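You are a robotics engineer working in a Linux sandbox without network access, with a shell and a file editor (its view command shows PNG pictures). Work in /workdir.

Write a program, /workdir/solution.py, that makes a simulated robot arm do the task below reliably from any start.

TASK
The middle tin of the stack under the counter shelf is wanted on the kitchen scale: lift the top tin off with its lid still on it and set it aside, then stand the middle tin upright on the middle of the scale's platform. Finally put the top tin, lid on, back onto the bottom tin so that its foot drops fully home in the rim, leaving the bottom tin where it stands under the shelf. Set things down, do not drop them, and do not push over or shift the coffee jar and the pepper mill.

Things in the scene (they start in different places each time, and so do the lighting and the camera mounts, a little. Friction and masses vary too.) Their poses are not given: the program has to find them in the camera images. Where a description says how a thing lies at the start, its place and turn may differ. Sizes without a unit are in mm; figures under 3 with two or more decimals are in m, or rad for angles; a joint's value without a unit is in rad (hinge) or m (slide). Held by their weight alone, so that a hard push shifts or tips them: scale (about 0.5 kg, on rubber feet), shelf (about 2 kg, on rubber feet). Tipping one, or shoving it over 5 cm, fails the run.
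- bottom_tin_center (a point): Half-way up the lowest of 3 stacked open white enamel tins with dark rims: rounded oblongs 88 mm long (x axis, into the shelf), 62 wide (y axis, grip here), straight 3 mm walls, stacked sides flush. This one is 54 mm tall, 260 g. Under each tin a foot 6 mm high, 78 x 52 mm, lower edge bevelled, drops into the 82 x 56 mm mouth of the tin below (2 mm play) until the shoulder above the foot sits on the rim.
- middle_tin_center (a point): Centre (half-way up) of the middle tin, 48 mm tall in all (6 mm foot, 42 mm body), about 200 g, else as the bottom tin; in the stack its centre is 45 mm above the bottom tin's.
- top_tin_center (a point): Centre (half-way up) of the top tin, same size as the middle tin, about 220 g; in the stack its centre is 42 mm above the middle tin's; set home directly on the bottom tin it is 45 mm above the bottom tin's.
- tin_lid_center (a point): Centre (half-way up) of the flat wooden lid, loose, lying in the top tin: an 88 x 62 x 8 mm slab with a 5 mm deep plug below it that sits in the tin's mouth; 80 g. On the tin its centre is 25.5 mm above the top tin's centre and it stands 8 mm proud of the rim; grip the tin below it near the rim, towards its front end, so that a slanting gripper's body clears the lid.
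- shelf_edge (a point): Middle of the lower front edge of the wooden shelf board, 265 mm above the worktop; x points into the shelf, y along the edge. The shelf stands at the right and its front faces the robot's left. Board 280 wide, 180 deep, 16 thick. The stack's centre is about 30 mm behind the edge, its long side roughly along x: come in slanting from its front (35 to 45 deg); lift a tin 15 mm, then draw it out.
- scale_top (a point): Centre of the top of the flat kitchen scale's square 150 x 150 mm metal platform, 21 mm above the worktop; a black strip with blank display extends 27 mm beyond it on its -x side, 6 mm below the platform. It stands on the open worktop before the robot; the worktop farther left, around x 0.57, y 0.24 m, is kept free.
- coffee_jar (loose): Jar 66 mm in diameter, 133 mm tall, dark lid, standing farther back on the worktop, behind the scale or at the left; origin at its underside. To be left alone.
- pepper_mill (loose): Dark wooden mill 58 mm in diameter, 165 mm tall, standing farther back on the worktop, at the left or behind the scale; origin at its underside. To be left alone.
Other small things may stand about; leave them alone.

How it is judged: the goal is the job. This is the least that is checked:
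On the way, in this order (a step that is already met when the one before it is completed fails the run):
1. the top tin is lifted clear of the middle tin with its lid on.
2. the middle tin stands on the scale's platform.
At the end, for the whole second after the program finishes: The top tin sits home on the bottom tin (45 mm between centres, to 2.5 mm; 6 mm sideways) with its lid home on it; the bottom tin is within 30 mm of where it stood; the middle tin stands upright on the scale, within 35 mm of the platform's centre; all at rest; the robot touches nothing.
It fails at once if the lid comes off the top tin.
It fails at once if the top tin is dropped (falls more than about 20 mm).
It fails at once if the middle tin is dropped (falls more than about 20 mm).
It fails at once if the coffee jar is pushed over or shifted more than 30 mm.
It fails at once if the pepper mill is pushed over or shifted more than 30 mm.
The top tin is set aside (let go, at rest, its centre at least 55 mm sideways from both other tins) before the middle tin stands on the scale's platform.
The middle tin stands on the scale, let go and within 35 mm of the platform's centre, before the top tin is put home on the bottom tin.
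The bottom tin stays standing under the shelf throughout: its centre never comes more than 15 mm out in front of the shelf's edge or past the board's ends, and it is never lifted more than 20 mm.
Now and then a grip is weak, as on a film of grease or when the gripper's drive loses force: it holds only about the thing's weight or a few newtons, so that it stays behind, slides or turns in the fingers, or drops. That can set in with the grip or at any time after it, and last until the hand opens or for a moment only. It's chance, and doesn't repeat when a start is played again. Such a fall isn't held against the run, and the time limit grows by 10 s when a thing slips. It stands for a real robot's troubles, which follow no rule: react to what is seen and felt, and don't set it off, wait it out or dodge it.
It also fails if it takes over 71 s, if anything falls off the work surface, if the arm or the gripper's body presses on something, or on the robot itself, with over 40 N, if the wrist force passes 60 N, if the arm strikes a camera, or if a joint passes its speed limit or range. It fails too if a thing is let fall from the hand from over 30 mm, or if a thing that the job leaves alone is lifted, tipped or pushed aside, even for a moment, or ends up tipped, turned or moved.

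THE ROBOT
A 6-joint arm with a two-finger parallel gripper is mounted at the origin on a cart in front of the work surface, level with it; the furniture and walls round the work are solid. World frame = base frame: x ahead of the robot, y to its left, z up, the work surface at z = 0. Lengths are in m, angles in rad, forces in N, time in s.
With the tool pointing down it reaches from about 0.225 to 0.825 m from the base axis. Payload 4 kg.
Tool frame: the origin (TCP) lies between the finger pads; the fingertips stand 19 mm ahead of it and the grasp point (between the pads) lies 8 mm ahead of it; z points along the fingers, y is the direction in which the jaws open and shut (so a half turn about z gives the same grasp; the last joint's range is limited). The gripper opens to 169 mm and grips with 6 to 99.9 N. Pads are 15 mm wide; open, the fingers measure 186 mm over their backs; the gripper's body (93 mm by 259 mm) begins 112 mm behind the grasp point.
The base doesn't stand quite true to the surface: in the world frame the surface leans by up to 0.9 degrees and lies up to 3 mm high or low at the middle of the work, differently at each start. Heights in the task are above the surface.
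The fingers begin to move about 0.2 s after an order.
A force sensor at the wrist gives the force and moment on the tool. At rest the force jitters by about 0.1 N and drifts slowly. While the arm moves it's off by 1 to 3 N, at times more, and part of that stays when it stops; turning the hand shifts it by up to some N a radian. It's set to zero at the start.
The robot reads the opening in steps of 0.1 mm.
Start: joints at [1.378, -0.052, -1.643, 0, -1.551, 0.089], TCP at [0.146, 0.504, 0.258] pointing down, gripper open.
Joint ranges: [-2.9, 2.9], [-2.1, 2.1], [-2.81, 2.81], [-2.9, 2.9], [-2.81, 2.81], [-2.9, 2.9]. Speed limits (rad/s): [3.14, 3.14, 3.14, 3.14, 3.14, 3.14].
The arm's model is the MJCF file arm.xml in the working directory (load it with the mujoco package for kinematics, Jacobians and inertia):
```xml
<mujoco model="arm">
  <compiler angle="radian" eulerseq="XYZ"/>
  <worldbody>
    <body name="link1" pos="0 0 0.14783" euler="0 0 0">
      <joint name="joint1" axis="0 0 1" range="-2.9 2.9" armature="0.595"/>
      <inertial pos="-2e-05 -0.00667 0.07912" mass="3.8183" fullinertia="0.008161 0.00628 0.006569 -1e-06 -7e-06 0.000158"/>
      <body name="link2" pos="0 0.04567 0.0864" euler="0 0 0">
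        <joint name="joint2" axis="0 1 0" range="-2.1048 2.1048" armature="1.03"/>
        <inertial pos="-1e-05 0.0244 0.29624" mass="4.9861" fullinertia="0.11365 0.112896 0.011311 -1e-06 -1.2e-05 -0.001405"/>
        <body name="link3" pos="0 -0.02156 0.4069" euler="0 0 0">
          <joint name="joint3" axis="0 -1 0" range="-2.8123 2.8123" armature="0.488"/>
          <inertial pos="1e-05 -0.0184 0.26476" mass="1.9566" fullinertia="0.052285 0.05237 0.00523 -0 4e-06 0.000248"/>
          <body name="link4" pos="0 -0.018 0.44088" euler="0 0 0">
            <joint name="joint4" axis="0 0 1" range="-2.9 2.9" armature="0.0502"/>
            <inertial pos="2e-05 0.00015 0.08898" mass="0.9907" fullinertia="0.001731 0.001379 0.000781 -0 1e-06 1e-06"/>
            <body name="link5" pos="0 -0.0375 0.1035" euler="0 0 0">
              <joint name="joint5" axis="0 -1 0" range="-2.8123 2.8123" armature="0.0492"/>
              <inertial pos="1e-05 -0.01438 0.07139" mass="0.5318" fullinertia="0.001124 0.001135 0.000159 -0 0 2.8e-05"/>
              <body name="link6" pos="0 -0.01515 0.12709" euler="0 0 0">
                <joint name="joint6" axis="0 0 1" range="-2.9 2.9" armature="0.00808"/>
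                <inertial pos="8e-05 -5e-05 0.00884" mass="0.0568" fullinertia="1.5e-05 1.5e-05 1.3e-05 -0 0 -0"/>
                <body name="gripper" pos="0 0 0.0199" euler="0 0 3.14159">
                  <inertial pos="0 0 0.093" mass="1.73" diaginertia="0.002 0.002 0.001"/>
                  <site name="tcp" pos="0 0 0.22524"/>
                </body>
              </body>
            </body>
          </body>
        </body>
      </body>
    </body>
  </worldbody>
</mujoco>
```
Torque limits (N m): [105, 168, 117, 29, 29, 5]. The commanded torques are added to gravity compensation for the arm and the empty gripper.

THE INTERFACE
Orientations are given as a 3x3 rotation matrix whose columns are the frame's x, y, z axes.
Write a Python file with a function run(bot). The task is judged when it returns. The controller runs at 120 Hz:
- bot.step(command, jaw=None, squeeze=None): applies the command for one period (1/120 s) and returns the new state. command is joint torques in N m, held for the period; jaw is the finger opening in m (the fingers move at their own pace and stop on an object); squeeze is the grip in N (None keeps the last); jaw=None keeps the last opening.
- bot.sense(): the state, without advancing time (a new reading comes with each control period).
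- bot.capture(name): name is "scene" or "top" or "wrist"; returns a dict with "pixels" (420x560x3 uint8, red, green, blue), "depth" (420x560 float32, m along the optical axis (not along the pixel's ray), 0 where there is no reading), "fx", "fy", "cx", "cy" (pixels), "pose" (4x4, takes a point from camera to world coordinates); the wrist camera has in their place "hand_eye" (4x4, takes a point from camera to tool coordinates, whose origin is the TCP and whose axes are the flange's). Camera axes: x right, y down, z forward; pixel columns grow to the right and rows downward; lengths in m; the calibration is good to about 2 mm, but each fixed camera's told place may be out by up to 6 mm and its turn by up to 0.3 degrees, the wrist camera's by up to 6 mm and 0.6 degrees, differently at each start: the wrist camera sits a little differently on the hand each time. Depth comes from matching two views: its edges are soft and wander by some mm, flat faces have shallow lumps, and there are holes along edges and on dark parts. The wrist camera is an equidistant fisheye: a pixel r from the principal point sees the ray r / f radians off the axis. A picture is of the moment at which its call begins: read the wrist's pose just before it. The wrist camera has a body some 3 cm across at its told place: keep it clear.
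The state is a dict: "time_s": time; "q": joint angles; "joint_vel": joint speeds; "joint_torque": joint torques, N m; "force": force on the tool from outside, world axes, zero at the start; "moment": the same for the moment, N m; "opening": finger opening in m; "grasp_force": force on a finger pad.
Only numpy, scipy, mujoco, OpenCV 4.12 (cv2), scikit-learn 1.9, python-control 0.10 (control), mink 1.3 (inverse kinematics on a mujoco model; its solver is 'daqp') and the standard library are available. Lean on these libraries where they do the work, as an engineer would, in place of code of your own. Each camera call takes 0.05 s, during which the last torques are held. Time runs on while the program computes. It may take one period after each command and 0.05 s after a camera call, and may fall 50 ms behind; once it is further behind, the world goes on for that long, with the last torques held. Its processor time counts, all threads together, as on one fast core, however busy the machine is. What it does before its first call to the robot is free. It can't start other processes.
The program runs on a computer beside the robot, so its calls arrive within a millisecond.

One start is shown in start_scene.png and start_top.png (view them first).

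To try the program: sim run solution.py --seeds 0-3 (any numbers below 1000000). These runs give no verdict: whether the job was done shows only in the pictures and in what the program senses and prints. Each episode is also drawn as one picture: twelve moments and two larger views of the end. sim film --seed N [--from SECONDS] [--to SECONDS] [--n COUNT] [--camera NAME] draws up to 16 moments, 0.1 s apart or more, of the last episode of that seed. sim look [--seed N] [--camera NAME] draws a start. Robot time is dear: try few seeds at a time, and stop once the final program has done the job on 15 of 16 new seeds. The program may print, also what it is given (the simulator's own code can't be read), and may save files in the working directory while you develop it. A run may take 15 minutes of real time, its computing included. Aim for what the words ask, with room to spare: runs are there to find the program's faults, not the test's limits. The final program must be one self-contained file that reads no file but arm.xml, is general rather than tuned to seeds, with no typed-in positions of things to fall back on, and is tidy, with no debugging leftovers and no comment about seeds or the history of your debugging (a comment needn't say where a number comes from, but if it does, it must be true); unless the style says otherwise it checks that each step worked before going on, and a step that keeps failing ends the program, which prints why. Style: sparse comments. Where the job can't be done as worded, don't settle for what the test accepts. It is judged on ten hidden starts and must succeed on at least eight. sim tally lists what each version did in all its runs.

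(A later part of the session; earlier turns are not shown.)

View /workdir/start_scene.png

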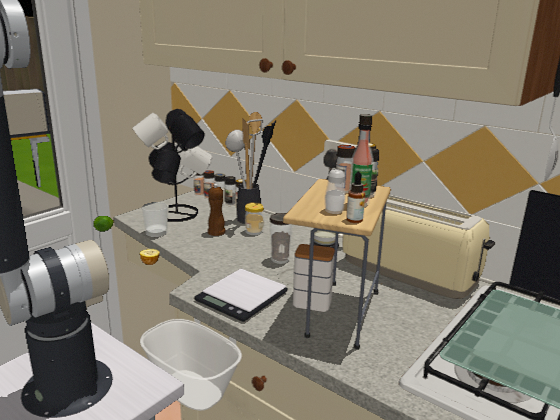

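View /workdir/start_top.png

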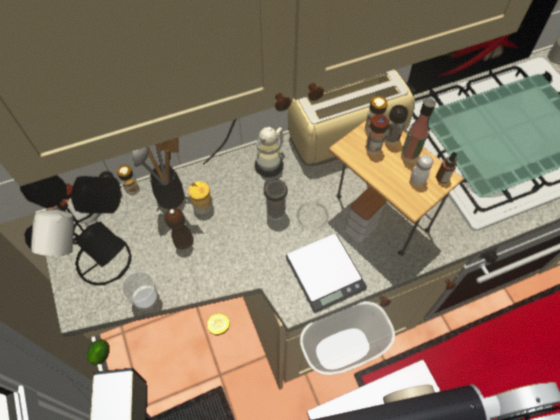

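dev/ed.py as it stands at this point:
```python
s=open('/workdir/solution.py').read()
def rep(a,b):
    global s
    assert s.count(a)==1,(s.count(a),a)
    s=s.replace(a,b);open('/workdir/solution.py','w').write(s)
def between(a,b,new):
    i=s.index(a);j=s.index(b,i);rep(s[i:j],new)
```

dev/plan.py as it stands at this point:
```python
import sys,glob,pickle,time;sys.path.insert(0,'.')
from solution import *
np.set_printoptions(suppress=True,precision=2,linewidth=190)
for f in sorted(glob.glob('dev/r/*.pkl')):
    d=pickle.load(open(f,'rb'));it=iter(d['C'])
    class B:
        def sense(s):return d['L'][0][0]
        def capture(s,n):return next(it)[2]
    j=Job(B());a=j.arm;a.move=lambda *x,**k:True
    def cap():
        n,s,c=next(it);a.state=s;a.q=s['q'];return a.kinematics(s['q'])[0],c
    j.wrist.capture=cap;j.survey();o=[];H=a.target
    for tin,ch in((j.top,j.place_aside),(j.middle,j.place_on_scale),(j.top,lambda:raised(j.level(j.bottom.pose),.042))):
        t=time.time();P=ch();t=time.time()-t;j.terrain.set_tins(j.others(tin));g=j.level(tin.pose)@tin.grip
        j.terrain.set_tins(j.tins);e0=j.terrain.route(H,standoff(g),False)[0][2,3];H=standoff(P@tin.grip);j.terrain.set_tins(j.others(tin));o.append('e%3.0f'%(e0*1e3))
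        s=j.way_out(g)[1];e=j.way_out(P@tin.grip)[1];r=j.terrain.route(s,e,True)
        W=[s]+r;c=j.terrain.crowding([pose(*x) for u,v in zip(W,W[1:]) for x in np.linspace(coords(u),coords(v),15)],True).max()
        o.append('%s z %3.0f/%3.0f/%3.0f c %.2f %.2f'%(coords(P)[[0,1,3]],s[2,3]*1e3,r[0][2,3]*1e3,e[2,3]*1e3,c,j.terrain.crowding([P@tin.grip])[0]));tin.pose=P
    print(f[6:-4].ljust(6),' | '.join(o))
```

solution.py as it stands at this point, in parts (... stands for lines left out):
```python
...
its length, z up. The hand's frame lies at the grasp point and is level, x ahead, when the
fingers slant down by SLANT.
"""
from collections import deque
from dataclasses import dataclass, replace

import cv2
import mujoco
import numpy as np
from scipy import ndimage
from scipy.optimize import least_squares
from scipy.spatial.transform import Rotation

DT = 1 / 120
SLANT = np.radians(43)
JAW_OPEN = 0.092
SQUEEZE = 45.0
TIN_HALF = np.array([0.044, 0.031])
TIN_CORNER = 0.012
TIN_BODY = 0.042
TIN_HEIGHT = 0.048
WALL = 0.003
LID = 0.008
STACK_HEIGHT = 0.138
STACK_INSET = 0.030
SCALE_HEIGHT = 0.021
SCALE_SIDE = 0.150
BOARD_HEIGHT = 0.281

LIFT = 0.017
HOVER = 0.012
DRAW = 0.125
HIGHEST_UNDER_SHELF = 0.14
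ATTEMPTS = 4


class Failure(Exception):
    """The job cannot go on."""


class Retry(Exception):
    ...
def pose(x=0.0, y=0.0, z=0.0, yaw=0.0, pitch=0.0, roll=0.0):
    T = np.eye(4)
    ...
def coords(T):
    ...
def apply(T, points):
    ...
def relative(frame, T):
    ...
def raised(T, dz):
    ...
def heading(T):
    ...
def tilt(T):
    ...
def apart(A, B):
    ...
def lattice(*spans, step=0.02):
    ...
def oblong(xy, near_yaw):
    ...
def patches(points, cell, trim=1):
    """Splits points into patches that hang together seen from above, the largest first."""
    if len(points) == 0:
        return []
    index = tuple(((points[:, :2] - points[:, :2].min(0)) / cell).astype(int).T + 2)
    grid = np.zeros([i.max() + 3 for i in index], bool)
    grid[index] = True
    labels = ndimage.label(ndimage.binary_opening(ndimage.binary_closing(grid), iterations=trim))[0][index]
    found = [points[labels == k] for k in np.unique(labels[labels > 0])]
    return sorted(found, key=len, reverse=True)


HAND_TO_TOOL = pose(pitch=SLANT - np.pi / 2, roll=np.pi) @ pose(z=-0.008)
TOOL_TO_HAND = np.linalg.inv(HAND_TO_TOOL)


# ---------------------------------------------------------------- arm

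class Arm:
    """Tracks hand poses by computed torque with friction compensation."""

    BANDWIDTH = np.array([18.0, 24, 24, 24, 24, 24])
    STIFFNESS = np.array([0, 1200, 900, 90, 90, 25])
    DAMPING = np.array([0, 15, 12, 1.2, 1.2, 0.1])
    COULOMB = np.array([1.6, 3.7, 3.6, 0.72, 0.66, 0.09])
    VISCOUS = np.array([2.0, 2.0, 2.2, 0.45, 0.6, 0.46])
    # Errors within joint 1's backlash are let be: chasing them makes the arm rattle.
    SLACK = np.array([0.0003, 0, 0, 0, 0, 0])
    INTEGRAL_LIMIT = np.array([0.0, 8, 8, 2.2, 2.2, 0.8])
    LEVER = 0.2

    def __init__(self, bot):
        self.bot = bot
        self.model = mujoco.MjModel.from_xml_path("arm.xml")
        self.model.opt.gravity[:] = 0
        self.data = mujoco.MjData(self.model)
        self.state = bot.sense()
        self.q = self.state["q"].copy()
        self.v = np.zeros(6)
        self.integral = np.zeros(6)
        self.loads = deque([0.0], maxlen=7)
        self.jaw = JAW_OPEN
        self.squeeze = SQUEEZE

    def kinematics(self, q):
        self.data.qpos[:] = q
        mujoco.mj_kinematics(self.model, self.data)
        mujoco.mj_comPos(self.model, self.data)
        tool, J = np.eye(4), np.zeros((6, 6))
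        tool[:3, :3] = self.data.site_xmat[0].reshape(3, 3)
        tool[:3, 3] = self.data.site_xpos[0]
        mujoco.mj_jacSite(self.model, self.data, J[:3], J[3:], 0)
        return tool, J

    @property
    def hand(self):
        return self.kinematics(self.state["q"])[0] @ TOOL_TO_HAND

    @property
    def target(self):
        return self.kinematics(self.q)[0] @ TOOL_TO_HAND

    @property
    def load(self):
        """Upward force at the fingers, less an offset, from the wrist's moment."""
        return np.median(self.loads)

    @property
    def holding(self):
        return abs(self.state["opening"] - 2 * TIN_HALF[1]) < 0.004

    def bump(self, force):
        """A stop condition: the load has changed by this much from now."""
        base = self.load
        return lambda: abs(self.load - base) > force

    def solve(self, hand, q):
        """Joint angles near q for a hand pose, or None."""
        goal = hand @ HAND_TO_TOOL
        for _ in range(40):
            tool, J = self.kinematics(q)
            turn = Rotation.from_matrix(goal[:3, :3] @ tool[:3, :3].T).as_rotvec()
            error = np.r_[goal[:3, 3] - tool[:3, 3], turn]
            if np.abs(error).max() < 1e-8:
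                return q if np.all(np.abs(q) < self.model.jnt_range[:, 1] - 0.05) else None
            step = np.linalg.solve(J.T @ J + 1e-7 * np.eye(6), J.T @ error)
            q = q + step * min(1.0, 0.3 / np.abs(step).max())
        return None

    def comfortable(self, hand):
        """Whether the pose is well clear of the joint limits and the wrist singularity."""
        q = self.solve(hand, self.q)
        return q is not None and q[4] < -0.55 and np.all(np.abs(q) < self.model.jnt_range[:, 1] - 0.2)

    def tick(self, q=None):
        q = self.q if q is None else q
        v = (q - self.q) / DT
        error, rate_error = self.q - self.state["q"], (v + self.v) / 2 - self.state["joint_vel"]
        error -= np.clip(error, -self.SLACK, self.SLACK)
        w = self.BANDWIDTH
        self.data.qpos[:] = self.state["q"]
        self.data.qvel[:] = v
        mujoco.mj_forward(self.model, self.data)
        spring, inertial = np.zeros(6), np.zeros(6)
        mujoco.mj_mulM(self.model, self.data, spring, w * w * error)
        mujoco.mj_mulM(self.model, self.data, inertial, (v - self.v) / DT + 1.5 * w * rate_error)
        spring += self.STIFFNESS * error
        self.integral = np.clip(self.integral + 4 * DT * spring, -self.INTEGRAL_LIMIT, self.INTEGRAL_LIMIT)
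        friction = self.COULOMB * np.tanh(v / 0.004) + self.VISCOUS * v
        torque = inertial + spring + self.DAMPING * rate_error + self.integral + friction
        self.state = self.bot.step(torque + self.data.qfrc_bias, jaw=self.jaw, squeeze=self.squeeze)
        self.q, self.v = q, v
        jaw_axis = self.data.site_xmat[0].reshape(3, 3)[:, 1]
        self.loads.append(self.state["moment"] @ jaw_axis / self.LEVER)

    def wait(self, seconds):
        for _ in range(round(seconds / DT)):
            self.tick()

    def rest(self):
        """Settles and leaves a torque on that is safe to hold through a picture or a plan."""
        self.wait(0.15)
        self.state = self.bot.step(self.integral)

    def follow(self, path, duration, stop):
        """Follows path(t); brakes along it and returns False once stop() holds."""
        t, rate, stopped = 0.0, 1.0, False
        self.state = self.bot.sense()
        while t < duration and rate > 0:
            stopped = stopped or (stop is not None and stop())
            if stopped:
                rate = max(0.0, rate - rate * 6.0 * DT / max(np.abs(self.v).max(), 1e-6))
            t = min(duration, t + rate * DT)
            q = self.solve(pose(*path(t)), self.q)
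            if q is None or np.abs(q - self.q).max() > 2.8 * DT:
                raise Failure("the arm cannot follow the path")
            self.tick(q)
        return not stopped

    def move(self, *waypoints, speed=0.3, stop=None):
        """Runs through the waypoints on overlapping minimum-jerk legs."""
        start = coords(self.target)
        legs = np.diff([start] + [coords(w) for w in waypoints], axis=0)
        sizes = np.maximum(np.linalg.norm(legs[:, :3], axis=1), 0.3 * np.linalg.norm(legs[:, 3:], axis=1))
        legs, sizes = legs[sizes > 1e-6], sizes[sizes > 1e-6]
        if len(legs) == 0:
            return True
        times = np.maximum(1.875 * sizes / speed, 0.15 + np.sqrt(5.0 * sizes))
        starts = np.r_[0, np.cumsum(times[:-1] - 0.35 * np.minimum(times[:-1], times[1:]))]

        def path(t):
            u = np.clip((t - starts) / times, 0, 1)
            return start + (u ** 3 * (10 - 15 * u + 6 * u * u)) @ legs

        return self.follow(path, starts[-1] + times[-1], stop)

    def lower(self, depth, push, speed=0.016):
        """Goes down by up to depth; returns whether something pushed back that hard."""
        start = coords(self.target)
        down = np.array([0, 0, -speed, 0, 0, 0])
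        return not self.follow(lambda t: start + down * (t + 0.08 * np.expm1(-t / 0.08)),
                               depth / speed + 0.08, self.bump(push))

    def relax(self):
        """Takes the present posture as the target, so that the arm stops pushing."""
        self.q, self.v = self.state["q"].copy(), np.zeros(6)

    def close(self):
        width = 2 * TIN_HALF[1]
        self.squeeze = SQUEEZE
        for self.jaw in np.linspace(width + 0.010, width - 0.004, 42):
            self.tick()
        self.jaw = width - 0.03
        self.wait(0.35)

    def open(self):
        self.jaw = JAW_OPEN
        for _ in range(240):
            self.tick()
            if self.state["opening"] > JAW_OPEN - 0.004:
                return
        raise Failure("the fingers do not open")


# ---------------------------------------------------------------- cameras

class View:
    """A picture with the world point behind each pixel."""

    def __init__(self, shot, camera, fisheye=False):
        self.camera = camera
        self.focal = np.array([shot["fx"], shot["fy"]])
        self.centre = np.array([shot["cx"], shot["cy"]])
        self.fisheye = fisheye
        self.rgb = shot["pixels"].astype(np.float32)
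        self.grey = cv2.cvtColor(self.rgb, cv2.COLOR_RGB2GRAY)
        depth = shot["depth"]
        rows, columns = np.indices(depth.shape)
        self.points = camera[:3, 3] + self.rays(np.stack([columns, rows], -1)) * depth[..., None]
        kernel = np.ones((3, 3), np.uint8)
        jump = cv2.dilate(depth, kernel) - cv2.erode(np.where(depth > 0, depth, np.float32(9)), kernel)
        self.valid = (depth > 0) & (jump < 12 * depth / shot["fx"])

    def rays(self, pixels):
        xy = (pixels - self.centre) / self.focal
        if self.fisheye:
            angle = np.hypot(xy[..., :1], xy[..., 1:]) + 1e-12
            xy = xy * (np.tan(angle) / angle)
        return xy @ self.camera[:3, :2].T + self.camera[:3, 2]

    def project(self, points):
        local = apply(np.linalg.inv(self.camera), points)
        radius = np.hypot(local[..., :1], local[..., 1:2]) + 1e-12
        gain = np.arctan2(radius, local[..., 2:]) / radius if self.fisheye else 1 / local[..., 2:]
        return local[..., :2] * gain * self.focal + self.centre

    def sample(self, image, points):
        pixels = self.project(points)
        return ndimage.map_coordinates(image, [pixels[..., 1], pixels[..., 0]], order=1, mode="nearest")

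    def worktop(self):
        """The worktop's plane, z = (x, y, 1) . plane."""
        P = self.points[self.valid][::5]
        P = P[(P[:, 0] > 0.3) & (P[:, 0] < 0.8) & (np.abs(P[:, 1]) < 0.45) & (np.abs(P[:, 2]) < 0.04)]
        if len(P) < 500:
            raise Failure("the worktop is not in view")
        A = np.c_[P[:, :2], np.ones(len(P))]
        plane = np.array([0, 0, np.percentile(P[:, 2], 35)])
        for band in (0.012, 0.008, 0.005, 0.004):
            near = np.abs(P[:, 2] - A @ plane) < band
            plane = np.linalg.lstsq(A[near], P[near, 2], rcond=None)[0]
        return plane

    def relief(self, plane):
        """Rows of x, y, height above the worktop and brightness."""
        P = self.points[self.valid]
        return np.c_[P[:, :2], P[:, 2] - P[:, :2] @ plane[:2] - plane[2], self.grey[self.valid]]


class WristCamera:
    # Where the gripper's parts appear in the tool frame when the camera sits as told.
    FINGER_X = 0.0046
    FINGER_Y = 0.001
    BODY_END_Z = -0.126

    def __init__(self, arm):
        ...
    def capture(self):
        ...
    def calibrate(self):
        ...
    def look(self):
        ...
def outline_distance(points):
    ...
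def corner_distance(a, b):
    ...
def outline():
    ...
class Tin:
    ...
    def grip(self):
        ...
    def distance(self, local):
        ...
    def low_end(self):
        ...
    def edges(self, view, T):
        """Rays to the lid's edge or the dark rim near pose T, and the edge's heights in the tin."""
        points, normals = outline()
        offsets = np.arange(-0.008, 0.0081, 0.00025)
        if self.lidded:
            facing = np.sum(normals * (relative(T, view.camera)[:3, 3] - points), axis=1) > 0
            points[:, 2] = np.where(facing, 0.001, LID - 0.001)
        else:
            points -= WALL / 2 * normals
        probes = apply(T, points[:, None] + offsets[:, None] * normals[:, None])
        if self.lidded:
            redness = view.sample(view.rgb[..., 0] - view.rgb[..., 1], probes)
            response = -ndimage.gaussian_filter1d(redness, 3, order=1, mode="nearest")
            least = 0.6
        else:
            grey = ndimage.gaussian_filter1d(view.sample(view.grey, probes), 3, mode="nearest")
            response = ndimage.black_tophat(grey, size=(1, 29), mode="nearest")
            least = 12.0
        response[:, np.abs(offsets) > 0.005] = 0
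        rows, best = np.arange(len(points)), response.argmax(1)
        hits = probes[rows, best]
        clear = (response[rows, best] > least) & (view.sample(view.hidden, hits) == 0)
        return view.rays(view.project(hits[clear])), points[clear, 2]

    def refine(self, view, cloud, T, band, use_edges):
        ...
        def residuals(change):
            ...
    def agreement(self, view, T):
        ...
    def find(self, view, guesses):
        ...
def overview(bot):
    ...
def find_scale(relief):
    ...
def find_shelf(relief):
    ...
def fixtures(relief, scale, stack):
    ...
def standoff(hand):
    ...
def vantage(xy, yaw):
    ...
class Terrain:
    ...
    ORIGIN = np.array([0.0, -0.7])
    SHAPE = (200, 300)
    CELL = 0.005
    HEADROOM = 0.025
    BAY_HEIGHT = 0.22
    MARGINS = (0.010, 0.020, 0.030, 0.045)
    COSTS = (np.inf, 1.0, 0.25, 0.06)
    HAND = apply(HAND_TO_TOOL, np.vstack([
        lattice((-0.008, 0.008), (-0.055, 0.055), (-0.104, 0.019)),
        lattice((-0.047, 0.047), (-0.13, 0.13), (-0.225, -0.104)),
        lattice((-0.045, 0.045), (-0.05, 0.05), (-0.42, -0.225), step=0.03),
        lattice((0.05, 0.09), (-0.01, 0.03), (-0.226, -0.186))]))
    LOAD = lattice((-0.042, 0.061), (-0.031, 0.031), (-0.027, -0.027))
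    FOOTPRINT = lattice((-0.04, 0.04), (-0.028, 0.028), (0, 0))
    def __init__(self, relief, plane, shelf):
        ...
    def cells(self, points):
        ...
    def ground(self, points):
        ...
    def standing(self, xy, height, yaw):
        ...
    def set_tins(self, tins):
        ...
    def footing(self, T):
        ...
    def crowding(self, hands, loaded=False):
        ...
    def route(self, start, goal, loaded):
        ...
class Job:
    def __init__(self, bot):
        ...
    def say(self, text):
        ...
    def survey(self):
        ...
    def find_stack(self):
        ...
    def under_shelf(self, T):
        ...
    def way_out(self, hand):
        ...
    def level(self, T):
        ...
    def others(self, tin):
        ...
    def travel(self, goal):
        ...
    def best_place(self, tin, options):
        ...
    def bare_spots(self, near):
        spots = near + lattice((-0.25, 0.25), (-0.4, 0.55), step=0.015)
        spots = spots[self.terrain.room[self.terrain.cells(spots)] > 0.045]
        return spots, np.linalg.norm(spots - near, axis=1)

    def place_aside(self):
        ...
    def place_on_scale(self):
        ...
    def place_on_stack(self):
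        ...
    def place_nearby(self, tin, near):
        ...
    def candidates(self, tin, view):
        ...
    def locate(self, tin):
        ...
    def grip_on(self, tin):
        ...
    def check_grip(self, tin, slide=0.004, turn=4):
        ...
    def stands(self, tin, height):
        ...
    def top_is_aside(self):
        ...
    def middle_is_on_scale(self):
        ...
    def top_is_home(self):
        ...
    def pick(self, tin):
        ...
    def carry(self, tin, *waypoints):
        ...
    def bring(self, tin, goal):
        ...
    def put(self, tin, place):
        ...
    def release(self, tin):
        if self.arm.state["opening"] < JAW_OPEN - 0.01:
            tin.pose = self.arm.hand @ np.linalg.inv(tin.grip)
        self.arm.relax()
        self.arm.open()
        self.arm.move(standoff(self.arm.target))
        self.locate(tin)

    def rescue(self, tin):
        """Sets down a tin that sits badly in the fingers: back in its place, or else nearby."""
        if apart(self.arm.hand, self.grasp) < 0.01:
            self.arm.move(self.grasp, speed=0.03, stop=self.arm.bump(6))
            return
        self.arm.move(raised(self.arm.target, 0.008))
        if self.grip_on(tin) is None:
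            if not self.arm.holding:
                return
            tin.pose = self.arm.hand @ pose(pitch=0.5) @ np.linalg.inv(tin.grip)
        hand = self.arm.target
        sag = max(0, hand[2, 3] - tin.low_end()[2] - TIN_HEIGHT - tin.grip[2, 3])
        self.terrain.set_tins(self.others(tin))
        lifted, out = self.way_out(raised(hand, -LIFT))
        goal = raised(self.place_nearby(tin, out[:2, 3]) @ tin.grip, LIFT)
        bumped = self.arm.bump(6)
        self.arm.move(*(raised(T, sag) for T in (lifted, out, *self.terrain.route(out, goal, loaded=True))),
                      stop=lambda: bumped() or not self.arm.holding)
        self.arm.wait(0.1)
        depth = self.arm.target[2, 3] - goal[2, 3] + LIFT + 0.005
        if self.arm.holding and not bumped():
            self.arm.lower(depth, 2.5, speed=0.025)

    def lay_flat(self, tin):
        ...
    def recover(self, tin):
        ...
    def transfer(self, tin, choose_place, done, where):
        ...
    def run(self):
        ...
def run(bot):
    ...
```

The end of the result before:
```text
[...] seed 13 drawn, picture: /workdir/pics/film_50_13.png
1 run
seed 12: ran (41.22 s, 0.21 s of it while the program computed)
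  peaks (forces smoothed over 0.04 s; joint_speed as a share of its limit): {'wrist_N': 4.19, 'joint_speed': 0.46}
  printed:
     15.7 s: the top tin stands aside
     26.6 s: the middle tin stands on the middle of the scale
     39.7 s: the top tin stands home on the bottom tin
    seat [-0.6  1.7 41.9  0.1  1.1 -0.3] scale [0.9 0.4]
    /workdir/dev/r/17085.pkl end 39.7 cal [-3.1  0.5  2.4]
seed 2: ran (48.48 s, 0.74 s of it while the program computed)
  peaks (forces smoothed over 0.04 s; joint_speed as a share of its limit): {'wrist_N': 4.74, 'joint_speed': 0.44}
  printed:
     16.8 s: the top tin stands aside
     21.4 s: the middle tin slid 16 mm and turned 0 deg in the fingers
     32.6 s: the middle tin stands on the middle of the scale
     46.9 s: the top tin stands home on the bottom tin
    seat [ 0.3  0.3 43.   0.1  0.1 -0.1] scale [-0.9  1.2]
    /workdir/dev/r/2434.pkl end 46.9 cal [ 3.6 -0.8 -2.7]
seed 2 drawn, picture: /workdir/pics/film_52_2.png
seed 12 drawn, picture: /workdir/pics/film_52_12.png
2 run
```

```bash
cd /workdir; rm dev/r/26608.pkl; PYTHONPATH=dev python - <<'E'
from ed import *
rep('''        spots = spots[self.terrain.room[self.terrain.cells(spots)] > 0.045]
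''','''        before_shelf = (spots - self.shelf[:2, 3]) @ self.shelf[:2, 0] < -0.075
        spots = spots[before_shelf & (self.terrain.room[self.terrain.cells(spots)] > 0.045)]
''')
rep("ATTEMPTS = 4","ATTEMPTS = 5")
rep('''        if self.arm.holding and not bumped():
            self.arm.lower(depth, 2.5, speed=0.025)
''','''        if not self.arm.holding:
            return
        if not bumped():
            self.arm.lower(depth, 2.5, speed=0.025)
        elif depth - sag > 0.03:
            raise Failure(f"something is in the way of setting the {tin.name} down")
''')
rep("import mujoco\n","import mink\nimport mujoco\n")
rep('''        self.state = bot.sense()
''','''        self.posture = mink.Configuration(self.model)
        self.reach = mink.FrameTask("tcp", "site", position_cost=1.0, orientation_cost=1.0)
        self.state = bot.sense()
''')
between("        goal = hand @ HAND_TO_TOOL","    def comfortable",'''        self.reach.set_target(mink.SE3.from_matrix(hand @ HAND_TO_TOOL))
        for _ in range(40):
            self.posture.update(q)
            if np.abs(self.reach.compute_error(self.posture)).max() < 1e-8:
                return q if np.all(np.abs(q) < self.model.jnt_range[:, 1] - 0.05) else None
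            step = mink.solve_ik(self.posture, [self.reach], 1.0, "daqp", damping=1e-7, limits=[])
            q = q + step * min(1.0, 0.3 / np.abs(step).max())
        return None

''')
rep("the lid's edge or the dark rim","the lid's edge or the dark rim")
rep("    # Where the gripper's parts appear in the tool frame when the camera sits as told.","    # Where the gripper's parts appear in the tool frame, on average over camera mounts.")
rep('''        if self.arm.state["opening"] < JAW_OPEN - 0.01:
            tin.pose''','''        if self.arm.jaw < JAW_OPEN:
            tin.pose''')
E
OMP_NUM_THREADS=1 python dev/plan.py | cut -c1-60,116-; python - <<'E'
import sys,time;sys.path.insert(0,'/workdir')
from solution import *
class B:
    def sense(s):return dict(q=np.array([.49,.08,-2.14,-.9,-1.43,2.26]))
a=Arm(B());T=raised(a.hand,.003);t=time.time()
for i in range(200):q=a.solve(T,a.q)
print((time.time()-t)/200,q)
E
sed -n '/^class Job/,$p' solution.py; python -m pyflakes solution.py; awk 'length>120' solution.py
```

```text
13468  e134 | [ 0.59  0.19 -0.7 ] z 140/ 69/ 44 c 0.06 0.00 | e112 | [ 0.52 -0.28 -1.42] z  44/118/ 98 c 0.00 inf
15232  e169 | [ 0.59  0.27 -0.07] z 134/ 61/ 33 c 0.06 0.06 | e102 | [ 0.52 -0.12 -1.4 ] z  33/107/100 c 0.06 inf
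15371  e175 | [ 0.6   0.13 -0.91] z 138/ 67/ 45 c 0.06 0.00 | e111 | [ 0.54 -0.22 -1.47] z  45/119/112 c 0.00 inf
17085  e176 | [ 0.42 -0.12 -1.63] z 140/ 43/ 41 c 0.06 0.00 | e110 | [ 0.49 -0.27 -1.63] z  41/ 43/ 98 c 0.06 inf
17667  e173 | [ 0.64 -0.21 -0.91] z 137/ 42/ 39 c 0.25 0.06 | e110 | [ 0.53 -0.32 -1.5 ] z  39/ 89/ 95 c 0.06 inf
17826  e174 | [ 0.57  0.19 -0.7 ] z 139/ 66/ 40 c 0.06 0.00 | e108 | [ 0.49 -0.33 -1.28] z  40/114/ 97 c 0.00 inf
2411   e175 | [ 0.58  0.23 -0.07] z 139/ 67/ 36 c 0.06 0.00 | e106 | [ 0.51 -0.26 -1.2 ] z  36/110/ 97 c 0.00 inf
2434   e171 | [ 0.58  0.24 -0.28] z 135/ 64/ 41 c 0.06 0.06 | e108 | [ 0.56 -0.16 -1.47] z  41/115/109 c 0.06 inf
2809   e133 | [ 0.58  0.2  -0.7 ] z 136/ 65/ 38 c 0.06 0.00 | e106 | [ 0.52 -0.15 -1.28] z  38/112/110 c 0.00 inf
28472  e177 | [ 0.59 -0.02 -1.33] z 140/ 44/ 41 c 0.06 0.00 | e111 | [ 0.5  -0.18 -1.47] z  41/ 43/ 98 c 0.06 inf
31025  e135 | [ 0.58 -0.13 -1.12] z 138/ 43/ 39 c 0.06 0.00 | e109 | [ 0.49 -0.27 -1.34] z  39/ 41/ 96 c 0.06 inf
3341   e168 | [ 0.6  -0.02 -0.91] z 132/ 37/ 37 c 0.06 0.00 | e106 | [ 0.49 -0.2  -1.5 ] z  37/ 39/ 90 c 0.06 inf
6992   e130 | [ 0.58  0.25 -0.49] z 135/ 64/ 42 c 0.06 0.06 | e108 | [ 0.55 -0.12 -1.17] z  42/116/109 c 0.06 inf
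7764   e172 | [ 0.57  0.23 -0.07] z 135/ 65/ 43 c 0.06 0.00 | e109 | [ 0.55 -0.2  -1.31] z  43/117/109 c 0.00 inf
8069   e178 | [ 0.58 -0.2  -0.91] z 142/ 46/ 43 c 0.06 0.00 | e111 | [ 0.51 -0.33 -1.31] z  43/ 93/100 c 0.00 inf
8210   e168 | [ 0.55  0.15 -1.12] z 131/ 61/ 41 c 0.06 0.00 | e106 | [ 0.5  -0.32 -1.63] z  41/127/ 89 c 0.00 inf
8570   e125 | [ 0.65  0.15 -0.91] z 130/ 61/ 40 c 0.06 0.06 | e107 | [ 0.54 -0.23 -1.45] z  40/114/ 88 c 0.06 inf
0.0001197206974029541 [ 0.49006019  0.07548199 -2.13825889 -0.89928304 -1.43393014  2.25508102]
class Job:
    def __init__(self, bot):
        self.arm = Arm(bot)
        self.wrist = WristCamera(self.arm)
        self.stack_touched = True

    def say(self, text):
        print(f"{self.arm.state['time_s']:5.1f} s: {text}")

    def survey(self):
        """Finds shelf and scale from above, then scale and stack with the wrist camera."""
        relief = overview(self.arm.bot)
        rough_scale = find_scale(relief)
        edge, inward = find_shelf(relief)

        self.arm.move(vantage(rough_scale, inward + 0.5), speed=0.5)
        self.wrist.calibrate()
        view = self.wrist.look()
        plane = view.worktop()
        self.scale = find_scale(view.relief(plane))
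        offset = self.scale - rough_scale
        if np.linalg.norm(offset) > 0.04:
            raise Failure("the cameras disagree about the scale")
        self.shelf = pose(*edge + offset, plane @ [*edge, 1], inward)

        self.find_stack()
        stack = self.top.pose
        plane[2] = stack[2, 3] - STACK_HEIGHT - plane[:2] @ stack[:2, 3]
        relief[:, :2] += offset
        self.terrain = Terrain(fixtures(relief, self.scale, stack), plane, self.shelf)

    def find_stack(self):
        expected = self.shelf @ pose(STACK_INSET, 0, STACK_HEIGHT)
        self.top = Tin("top tin", True, expected)
        self.arm.move(standoff(expected @ self.top.grip))
        view = self.wrist.look()
        cloud = view.points[view.valid]
        local = apply(np.linalg.inv(expected), cloud) - [0, 0, LID]
        guesses = []
        for lid in patches(cloud[np.all(np.abs(local) < [0.09, 0.1, 0.012], axis=1)], 0.003)[:1]:
            centre, _, _, yaw = oblong(lid[:, :2], heading(expected))
            guesses.append(pose(*centre, np.median(lid[:, 2]) - LID, yaw))
        if not self.top.find(view, guesses + [expected]):
            raise Failure("the stack was not found under the shelf")
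        self.middle = Tin("middle tin", False, raised(self.top.pose, -TIN_BODY))
        self.bottom = Tin("bottom tin", False, raised(self.top.pose, -2 * TIN_BODY))
        self.tins = (self.top, self.middle, self.bottom)

    def under_shelf(self, T):
        x, y = relative(self.shelf, T)[:2, 3]
        return x > -0.04 and abs(y) < 0.17

    def way_out(self, hand):
        """Two waypoints that lift a tin and draw it from under the shelf, swerving if need be."""
        if not self.under_shelf(hand):
            return [raised(hand, LIFT)] * 2
        spare = max(0, HIGHEST_UNDER_SHELF - (hand[2, 3] - self.terrain.ground(hand[:3, 3])) - LIFT)
        options = sorted((5 * rise + side + 0.3 * turn, rise, side, turn)
                         for rise in np.arange(0, spare + 0.001, 0.008)
                         for side in (0, 0.035, 0.07) for turn in (0, 0.25, 0.5))
        best, best_cost = None, np.inf
        for cost, rise, side, turn in options:
            if cost >= best_cost:
                break
            lifted = coords(raised(hand, LIFT + rise))
            outside = lifted + np.r_[apply(pose(yaw=heading(hand)), np.array([-DRAW, -side, 0])), turn, 0, 0]
            crowding = self.terrain.crowding([pose(*c) for c in np.linspace(lifted, outside, 9)[3:]], loaded=True)
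            cost += crowding.max() + crowding.mean()
            if cost < best_cost:
                best, best_cost = [pose(*lifted), pose(*outside)], cost
        if best is None:
            raise Failure("there is no clear way in front of the shelf")
        return best

    def level(self, T):
        """T stood square on the worktop, unless it really leans."""
        if tilt(T) > 4:
            return T
        a, b, _ = self.terrain.plane
        return pose(*T[:3, 3], 0, -a, b) @ pose(yaw=heading(T))

    def others(self, tin):
        return [other for other in self.tins if other is not tin]

    def travel(self, goal):
        """Takes the empty hand to goal."""
        if apart(goal, self.arm.target) < 0.04:
            waypoints = [goal]
        else:
            self.terrain.set_tins(self.tins)
            waypoints = self.terrain.route(self.arm.target, goal, loaded=False)
        if not self.arm.move(*waypoints, speed=0.4, stop=self.arm.bump(12)):
            raise Failure("the hand ran into something")

    # Choosing places

    def best_place(self, tin, options):
        """The tin pose, out of (cost, xy, height) options, that leaves the hand the most room."""
        now = heading(tin.pose)
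        turned = [(cost + 0.1 * abs(yaw - now), xy, height, yaw)
                  for cost, xy, height in options for yaw in (now, *np.radians(np.arange(-100, 21, 12)))]
        best, best_cost = None, np.inf
        for cost, xy, height, yaw in sorted(turned, key=lambda option: option[0]):
            if cost >= best_cost:
                break
            T = self.terrain.standing(xy, height + TIN_HEIGHT, yaw)
            if height == 0:
                footing = self.terrain.footing(T)
                cost += 12 * max(0, 0.04 - footing)
                if footing < 0.015 or cost >= best_cost:
                    continue
            hands = [T @ tin.grip, standoff(T @ tin.grip)]
            cost += max(*self.terrain.crowding(hands), *self.terrain.crowding([raised(hands[0], LIFT)], loaded=True))
            if cost < best_cost and all(self.arm.comfortable(hand) for hand in hands):
                best, best_cost = T, cost
        if best is None:
            raise Failure(f"there is no room to set the {tin.name} down")
        return self.level(best)

    def bare_spots(self, near):
        spots = near + lattice((-0.25, 0.25), (-0.4, 0.55), step=0.015)
        before_shelf = (spots - self.shelf[:2, 3]) @ self.shelf[:2, 0] < -0.075
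        spots = spots[before_shelf & (self.terrain.room[self.terrain.cells(spots)] > 0.045)]
        return spots, np.linalg.norm(spots - near, axis=1)

    def place_aside(self):
        """Bare worktop near the stack, if possible off the middle tin's way to the scale."""
        weighed = self.terrain.standing(self.scale, SCALE_HEIGHT + TIN_HEIGHT, heading(self.middle.pose))
        self.terrain.set_tins([replace(self.middle, pose=weighed), self.middle])
        porch = (self.middle.pose @ pose(-DRAW))[:2, 3]
        spots, costs = self.bare_spots(porch)
        off_way = np.linalg.norm(spots[:, None] - np.linspace(porch, self.scale, 12), axis=2).min(1)
        costs += 4 * np.maximum(0, 0.11 - off_way)
        return self.best_place(self.top, [(cost, xy, 0) for cost, xy in zip(costs, spots)])

    def place_on_scale(self):
        self.terrain.set_tins(self.others(self.middle))
        return self.best_place(self.middle, [(0, self.scale, SCALE_HEIGHT)])

    def place_on_stack(self):
        if self.stack_touched and apart(self.top.pose, self.bottom.pose) > 0.06:
            self.travel(standoff(raised(self.level(self.bottom.pose), 0.025)))
            self.locate(self.bottom)
            self.stack_touched = False
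        return self.level(self.bottom.pose) @ pose(z=TIN_BODY)

    def place_nearby(self, tin, near):
        options = [(cost, xy, 0) for xy, cost in zip(*self.bare_spots(near))]
        if tin is self.middle:
            options.append((np.linalg.norm(self.scale - near) - 0.15, self.scale, SCALE_HEIGHT))
        return self.best_place(tin, options)

    # Looking

    def candidates(self, tin, view):
        """Likely poses of a tin: where it was last, then the tin-like lumps around there."""
        yield tin.pose
        cloud = view.points[view.valid]
        heights = cloud[:, 2] - self.terrain.ground(cloud)
        cloud = cloud[(heights > 0.035) & (heights < 0.17)
                      & (np.linalg.norm(cloud[:, :2] - tin.pose[:2, 3], axis=1) < 0.3)]
        for other in self.others(tin):
            cloud = cloud[other.distance(apply(np.linalg.inv(other.pose), cloud)) > 0.008]
        for lump in patches(cloud, 0.004, trim=3)[:4]:
            top = lump[lump[:, 2] > np.percentile(lump[:, 2], 95) - 0.025]
            centre, long, short, yaw = oblong(top[:, :2], heading(self.arm.hand))
            if long < 0.13 and short > 0.035:
                yield pose(*centre, np.median(top[:, 2]) - LID * tin.lidded, yaw)

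    def locate(self, tin):
        """Finds a tin that is not in the hand, stepping back for a wider view if need be."""
        for wider in (False, True):
            if wider:
                self.travel(vantage(tin.pose[:2, 3], heading(self.arm.target)))
            view = self.wrist.look()
            if tin.find(view, self.candidates(tin, view)) and tilt(tin.pose) < 35:
                return
        raise Failure(f"the {tin.name} is not to be seen upright" + (" with its lid on" if tin.lidded else ""))

    def grip_on(self, tin):
        """Looks at a tin in the fingers; returns the hand in the tin's frame, or None."""
        view = self.wrist.look()
        hand = self.arm.hand
        guesses = [hand @ pose(z=z, pitch=pitch) @ np.linalg.inv(tin.grip)
                   for pitch in (0, 0.3, -0.3, 0.6, 0.9) for z in (0, -0.015)]
        if not (self.arm.holding and tin.find(view, guesses)):
            return None
        # The pads square the tin up: it can only slide between them and turn about the jaw axis.
        x, _, z, _, pitch, _ = coords(relative(hand, tin.pose))
        return np.linalg.inv(pose(x, 0, z, pitch=pitch if abs(pitch) > np.radians(2.5) else 0))

    def check_grip(self, tin, slide=0.004, turn=4):
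        grip = self.grip_on(tin)
        if grip is None:
            raise Retry(f"the {tin.name} is not seen in the fingers")
        slid = np.linalg.norm(grip[:3, 3] - tin.grip[:3, 3])
        if slid > slide or tilt(grip) > turn:
            raise Retry(f"the {tin.name} slid {1000 * slid:.0f} mm and turned {tilt(grip):.0f} deg in the fingers")
        return grip

    def stands(self, tin, height):
        rim = tin.pose[2, 3] - self.terrain.ground(tin.pose[:3, 3])
        return tilt(tin.pose) < 5 and abs(rim - TIN_HEIGHT - height) < 0.007

    def top_is_aside(self):
        return (self.stands(self.top, 0) and apart(self.top.pose, self.middle.pose) > 0.09
                and not self.under_shelf(self.top.pose))

    def middle_is_on_scale(self):
        return self.stands(self.middle, SCALE_HEIGHT) and np.linalg.norm(self.middle.pose[:2, 3] - self.scale) < 0.015

    def top_is_home(self):
        seat = relative(self.level(self.bottom.pose), self.top.pose)
        return abs(seat[2, 3] - TIN_BODY) < 0.002 and np.linalg.norm(seat[:2, 3]) < 0.015 and tilt(seat) < 3.5

    # Handling

    def pick(self, tin):
        self.travel(standoff(self.level(tin.pose) @ tin.grip))
        self.locate(tin)
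        self.grasp = self.level(tin.pose) @ tin.grip
        if not self.arm.move(standoff(self.grasp), self.grasp, stop=self.arm.bump(6)):
            raise Retry(f"the hand met something on its way to the {tin.name}")
        if tin.find(self.wrist.look(), [tin.pose]):
            self.grasp = self.level(tin.pose) @ tin.grip
            self.arm.move(self.grasp)
        self.arm.close()
        if not self.arm.holding or self.arm.state["grasp_force"] < SQUEEZE / 2:
            raise Retry(f"the fingers have no firm hold of the {tin.name}")
        if tin.lidded:
            # Pads sliding up a tin that stays behind would take the lid along, so look early.
            self.arm.move(raised(self.grasp, 0.005))
            grip = self.check_grip(tin)
            if grip[2, 3] - tin.grip[2, 3] > 0.002:
                raise Retry(f"the {tin.name} stays behind")
        self.arm.move(raised(self.grasp, LIFT))
        self.check_grip(tin)
        if self.arm.state["grasp_force"] < SQUEEZE / 2:
            raise Retry(f"the grip on the {tin.name} has gone weak")

    def carry(self, tin, *waypoints):
        bumped = self.arm.bump(6)
        if not self.arm.move(*waypoints, stop=lambda: bumped() or not self.arm.holding):
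            raise Retry(f"the {tin.name} " + ("met something" if self.arm.holding else "fell from the fingers"))

    def bring(self, tin, goal):
        if apart(goal, self.grasp) < 0.05:
            self.carry(tin, raised(goal, max(LIFT, self.arm.target[2, 3] - goal[2, 3])), raised(goal, LIFT))
            return
        self.terrain.set_tins(self.others(tin))
        lifted, start = self.way_out(self.grasp)
        above, end = self.way_out(goal)
        route = self.terrain.route(start, end, loaded=True)
        if self.under_shelf(self.grasp):
            self.carry(tin, lifted, start)
            self.check_grip(tin)
        self.carry(tin, *route)
        if self.under_shelf(goal):
            self.check_grip(tin)
            self.stack_touched = True
            self.carry(tin, above, raised(goal, LIFT))

    def put(self, tin, place):
        """Lowers the tin until it bears; over the bottom tin, tries again if the foot lands on the rim."""
        seating = self.under_shelf(place)
        for dx, dy in ((0, 0), (0.0025, 0), (-0.0025, 0), (0, 0.0025), (0, -0.0025)):
            grip = self.check_grip(tin, slide=0.008, turn=6)
            goal = place @ pose(dx, dy) @ grip
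            self.arm.move(raised(goal, HOVER))
            self.arm.wait(0.1)
            if not self.arm.lower(HOVER + (0.004 if seating else 0.008), 4.0 if seating else 2.5):
                self.say(f"the {tin.name} did not push back")
            if not seating or self.arm.hand[2, 3] < goal[2, 3] + 0.0025:
                self.release(tin)
                return
            self.say("the foot landed on the rim")
            self.arm.move(raised(goal, HOVER))
        raise Retry("the foot does not drop into the rim")

    def release(self, tin):
        if self.arm.jaw < JAW_OPEN:
            tin.pose = self.arm.hand @ np.linalg.inv(tin.grip)
        self.arm.relax()
        self.arm.open()
        self.arm.move(standoff(self.arm.target))
        self.locate(tin)

    def rescue(self, tin):
        """Sets down a tin that sits badly in the fingers: back in its place, or else nearby."""
        if apart(self.arm.hand, self.grasp) < 0.01:
            self.arm.move(self.grasp, speed=0.03, stop=self.arm.bump(6))
            return
        self.arm.move(raised(self.arm.target, 0.008))
        if self.grip_on(tin) is None:
            if not self.arm.holding:
                return
            tin.pose = self.arm.hand @ pose(pitch=0.5) @ np.linalg.inv(tin.grip)
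        hand = self.arm.target
        sag = max(0, hand[2, 3] - tin.low_end()[2] - TIN_HEIGHT - tin.grip[2, 3])
        self.terrain.set_tins(self.others(tin))
        lifted, out = self.way_out(raised(hand, -LIFT))
        goal = raised(self.place_nearby(tin, out[:2, 3]) @ tin.grip, LIFT)
        bumped = self.arm.bump(6)
        self.arm.move(*(raised(T, sag) for T in (lifted, out, *self.terrain.route(out, goal, loaded=True))),
                      stop=lambda: bumped() or not self.arm.holding)
        self.arm.wait(0.1)
        depth = self.arm.target[2, 3] - goal[2, 3] + LIFT + 0.005
        if not self.arm.holding:
            return
        if not bumped():
            self.arm.lower(depth, 2.5, speed=0.025)
        elif depth - sag > 0.03:
            raise Failure(f"something is in the way of setting the {tin.name} down")

    def lay_flat(self, tin):
        """Lets a tin that rests on one end swing level between lightly shut fingers."""
        if self.grip_on(tin) is None or tilt(tin.pose) < 6:
            return
        self.arm.relax()
        self.arm.squeeze = 6.0
        self.arm.wait(0.25)
        hand, end = self.arm.target, tin.low_end()
        lean = coords(tin.pose)[4]
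        reach = apply(hand, np.array([-0.006, 0, 0.004])) - end
        shifts = [Rotation.from_rotvec(-share * lean * hand[:3, 1]).apply(reach) - reach for share in (0.5, 1)]
        self.arm.move(*(pose(*shift) @ hand for shift in shifts), speed=0.06, stop=self.arm.bump(12))

    def recover(self, tin):
        if self.arm.holding:
            self.rescue(tin)
            self.lay_flat(tin)
        self.release(tin)

    def transfer(self, tin, choose_place, done, where):
        for _ in range(ATTEMPTS):
            place = choose_place()
            try:
                self.pick(tin)
                self.bring(tin, place @ tin.grip)
                self.put(tin, place)
            except Retry as trouble:
                self.say(trouble)
                self.recover(tin)
            if done():
                self.say(f"the {tin.name} stands {where}")
                return
        raise Failure(f"the {tin.name} does not stand {where} after {ATTEMPTS} tries")

    def run(self):
        self.survey()
        self.transfer(self.top, self.place_aside, self.top_is_aside, "aside")
        self.transfer(self.middle, self.place_on_scale, self.middle_is_on_scale, "on the middle of the scale")
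        self.transfer(self.top, self.place_on_stack, self.top_is_home, "home on the bottom tin")


def run(bot):
    cv2.setNumThreads(1)
    job = Job(bot)
    try:
        job.run()
    except Failure as failure:
        job.say(f"stopped: {failure}")
```

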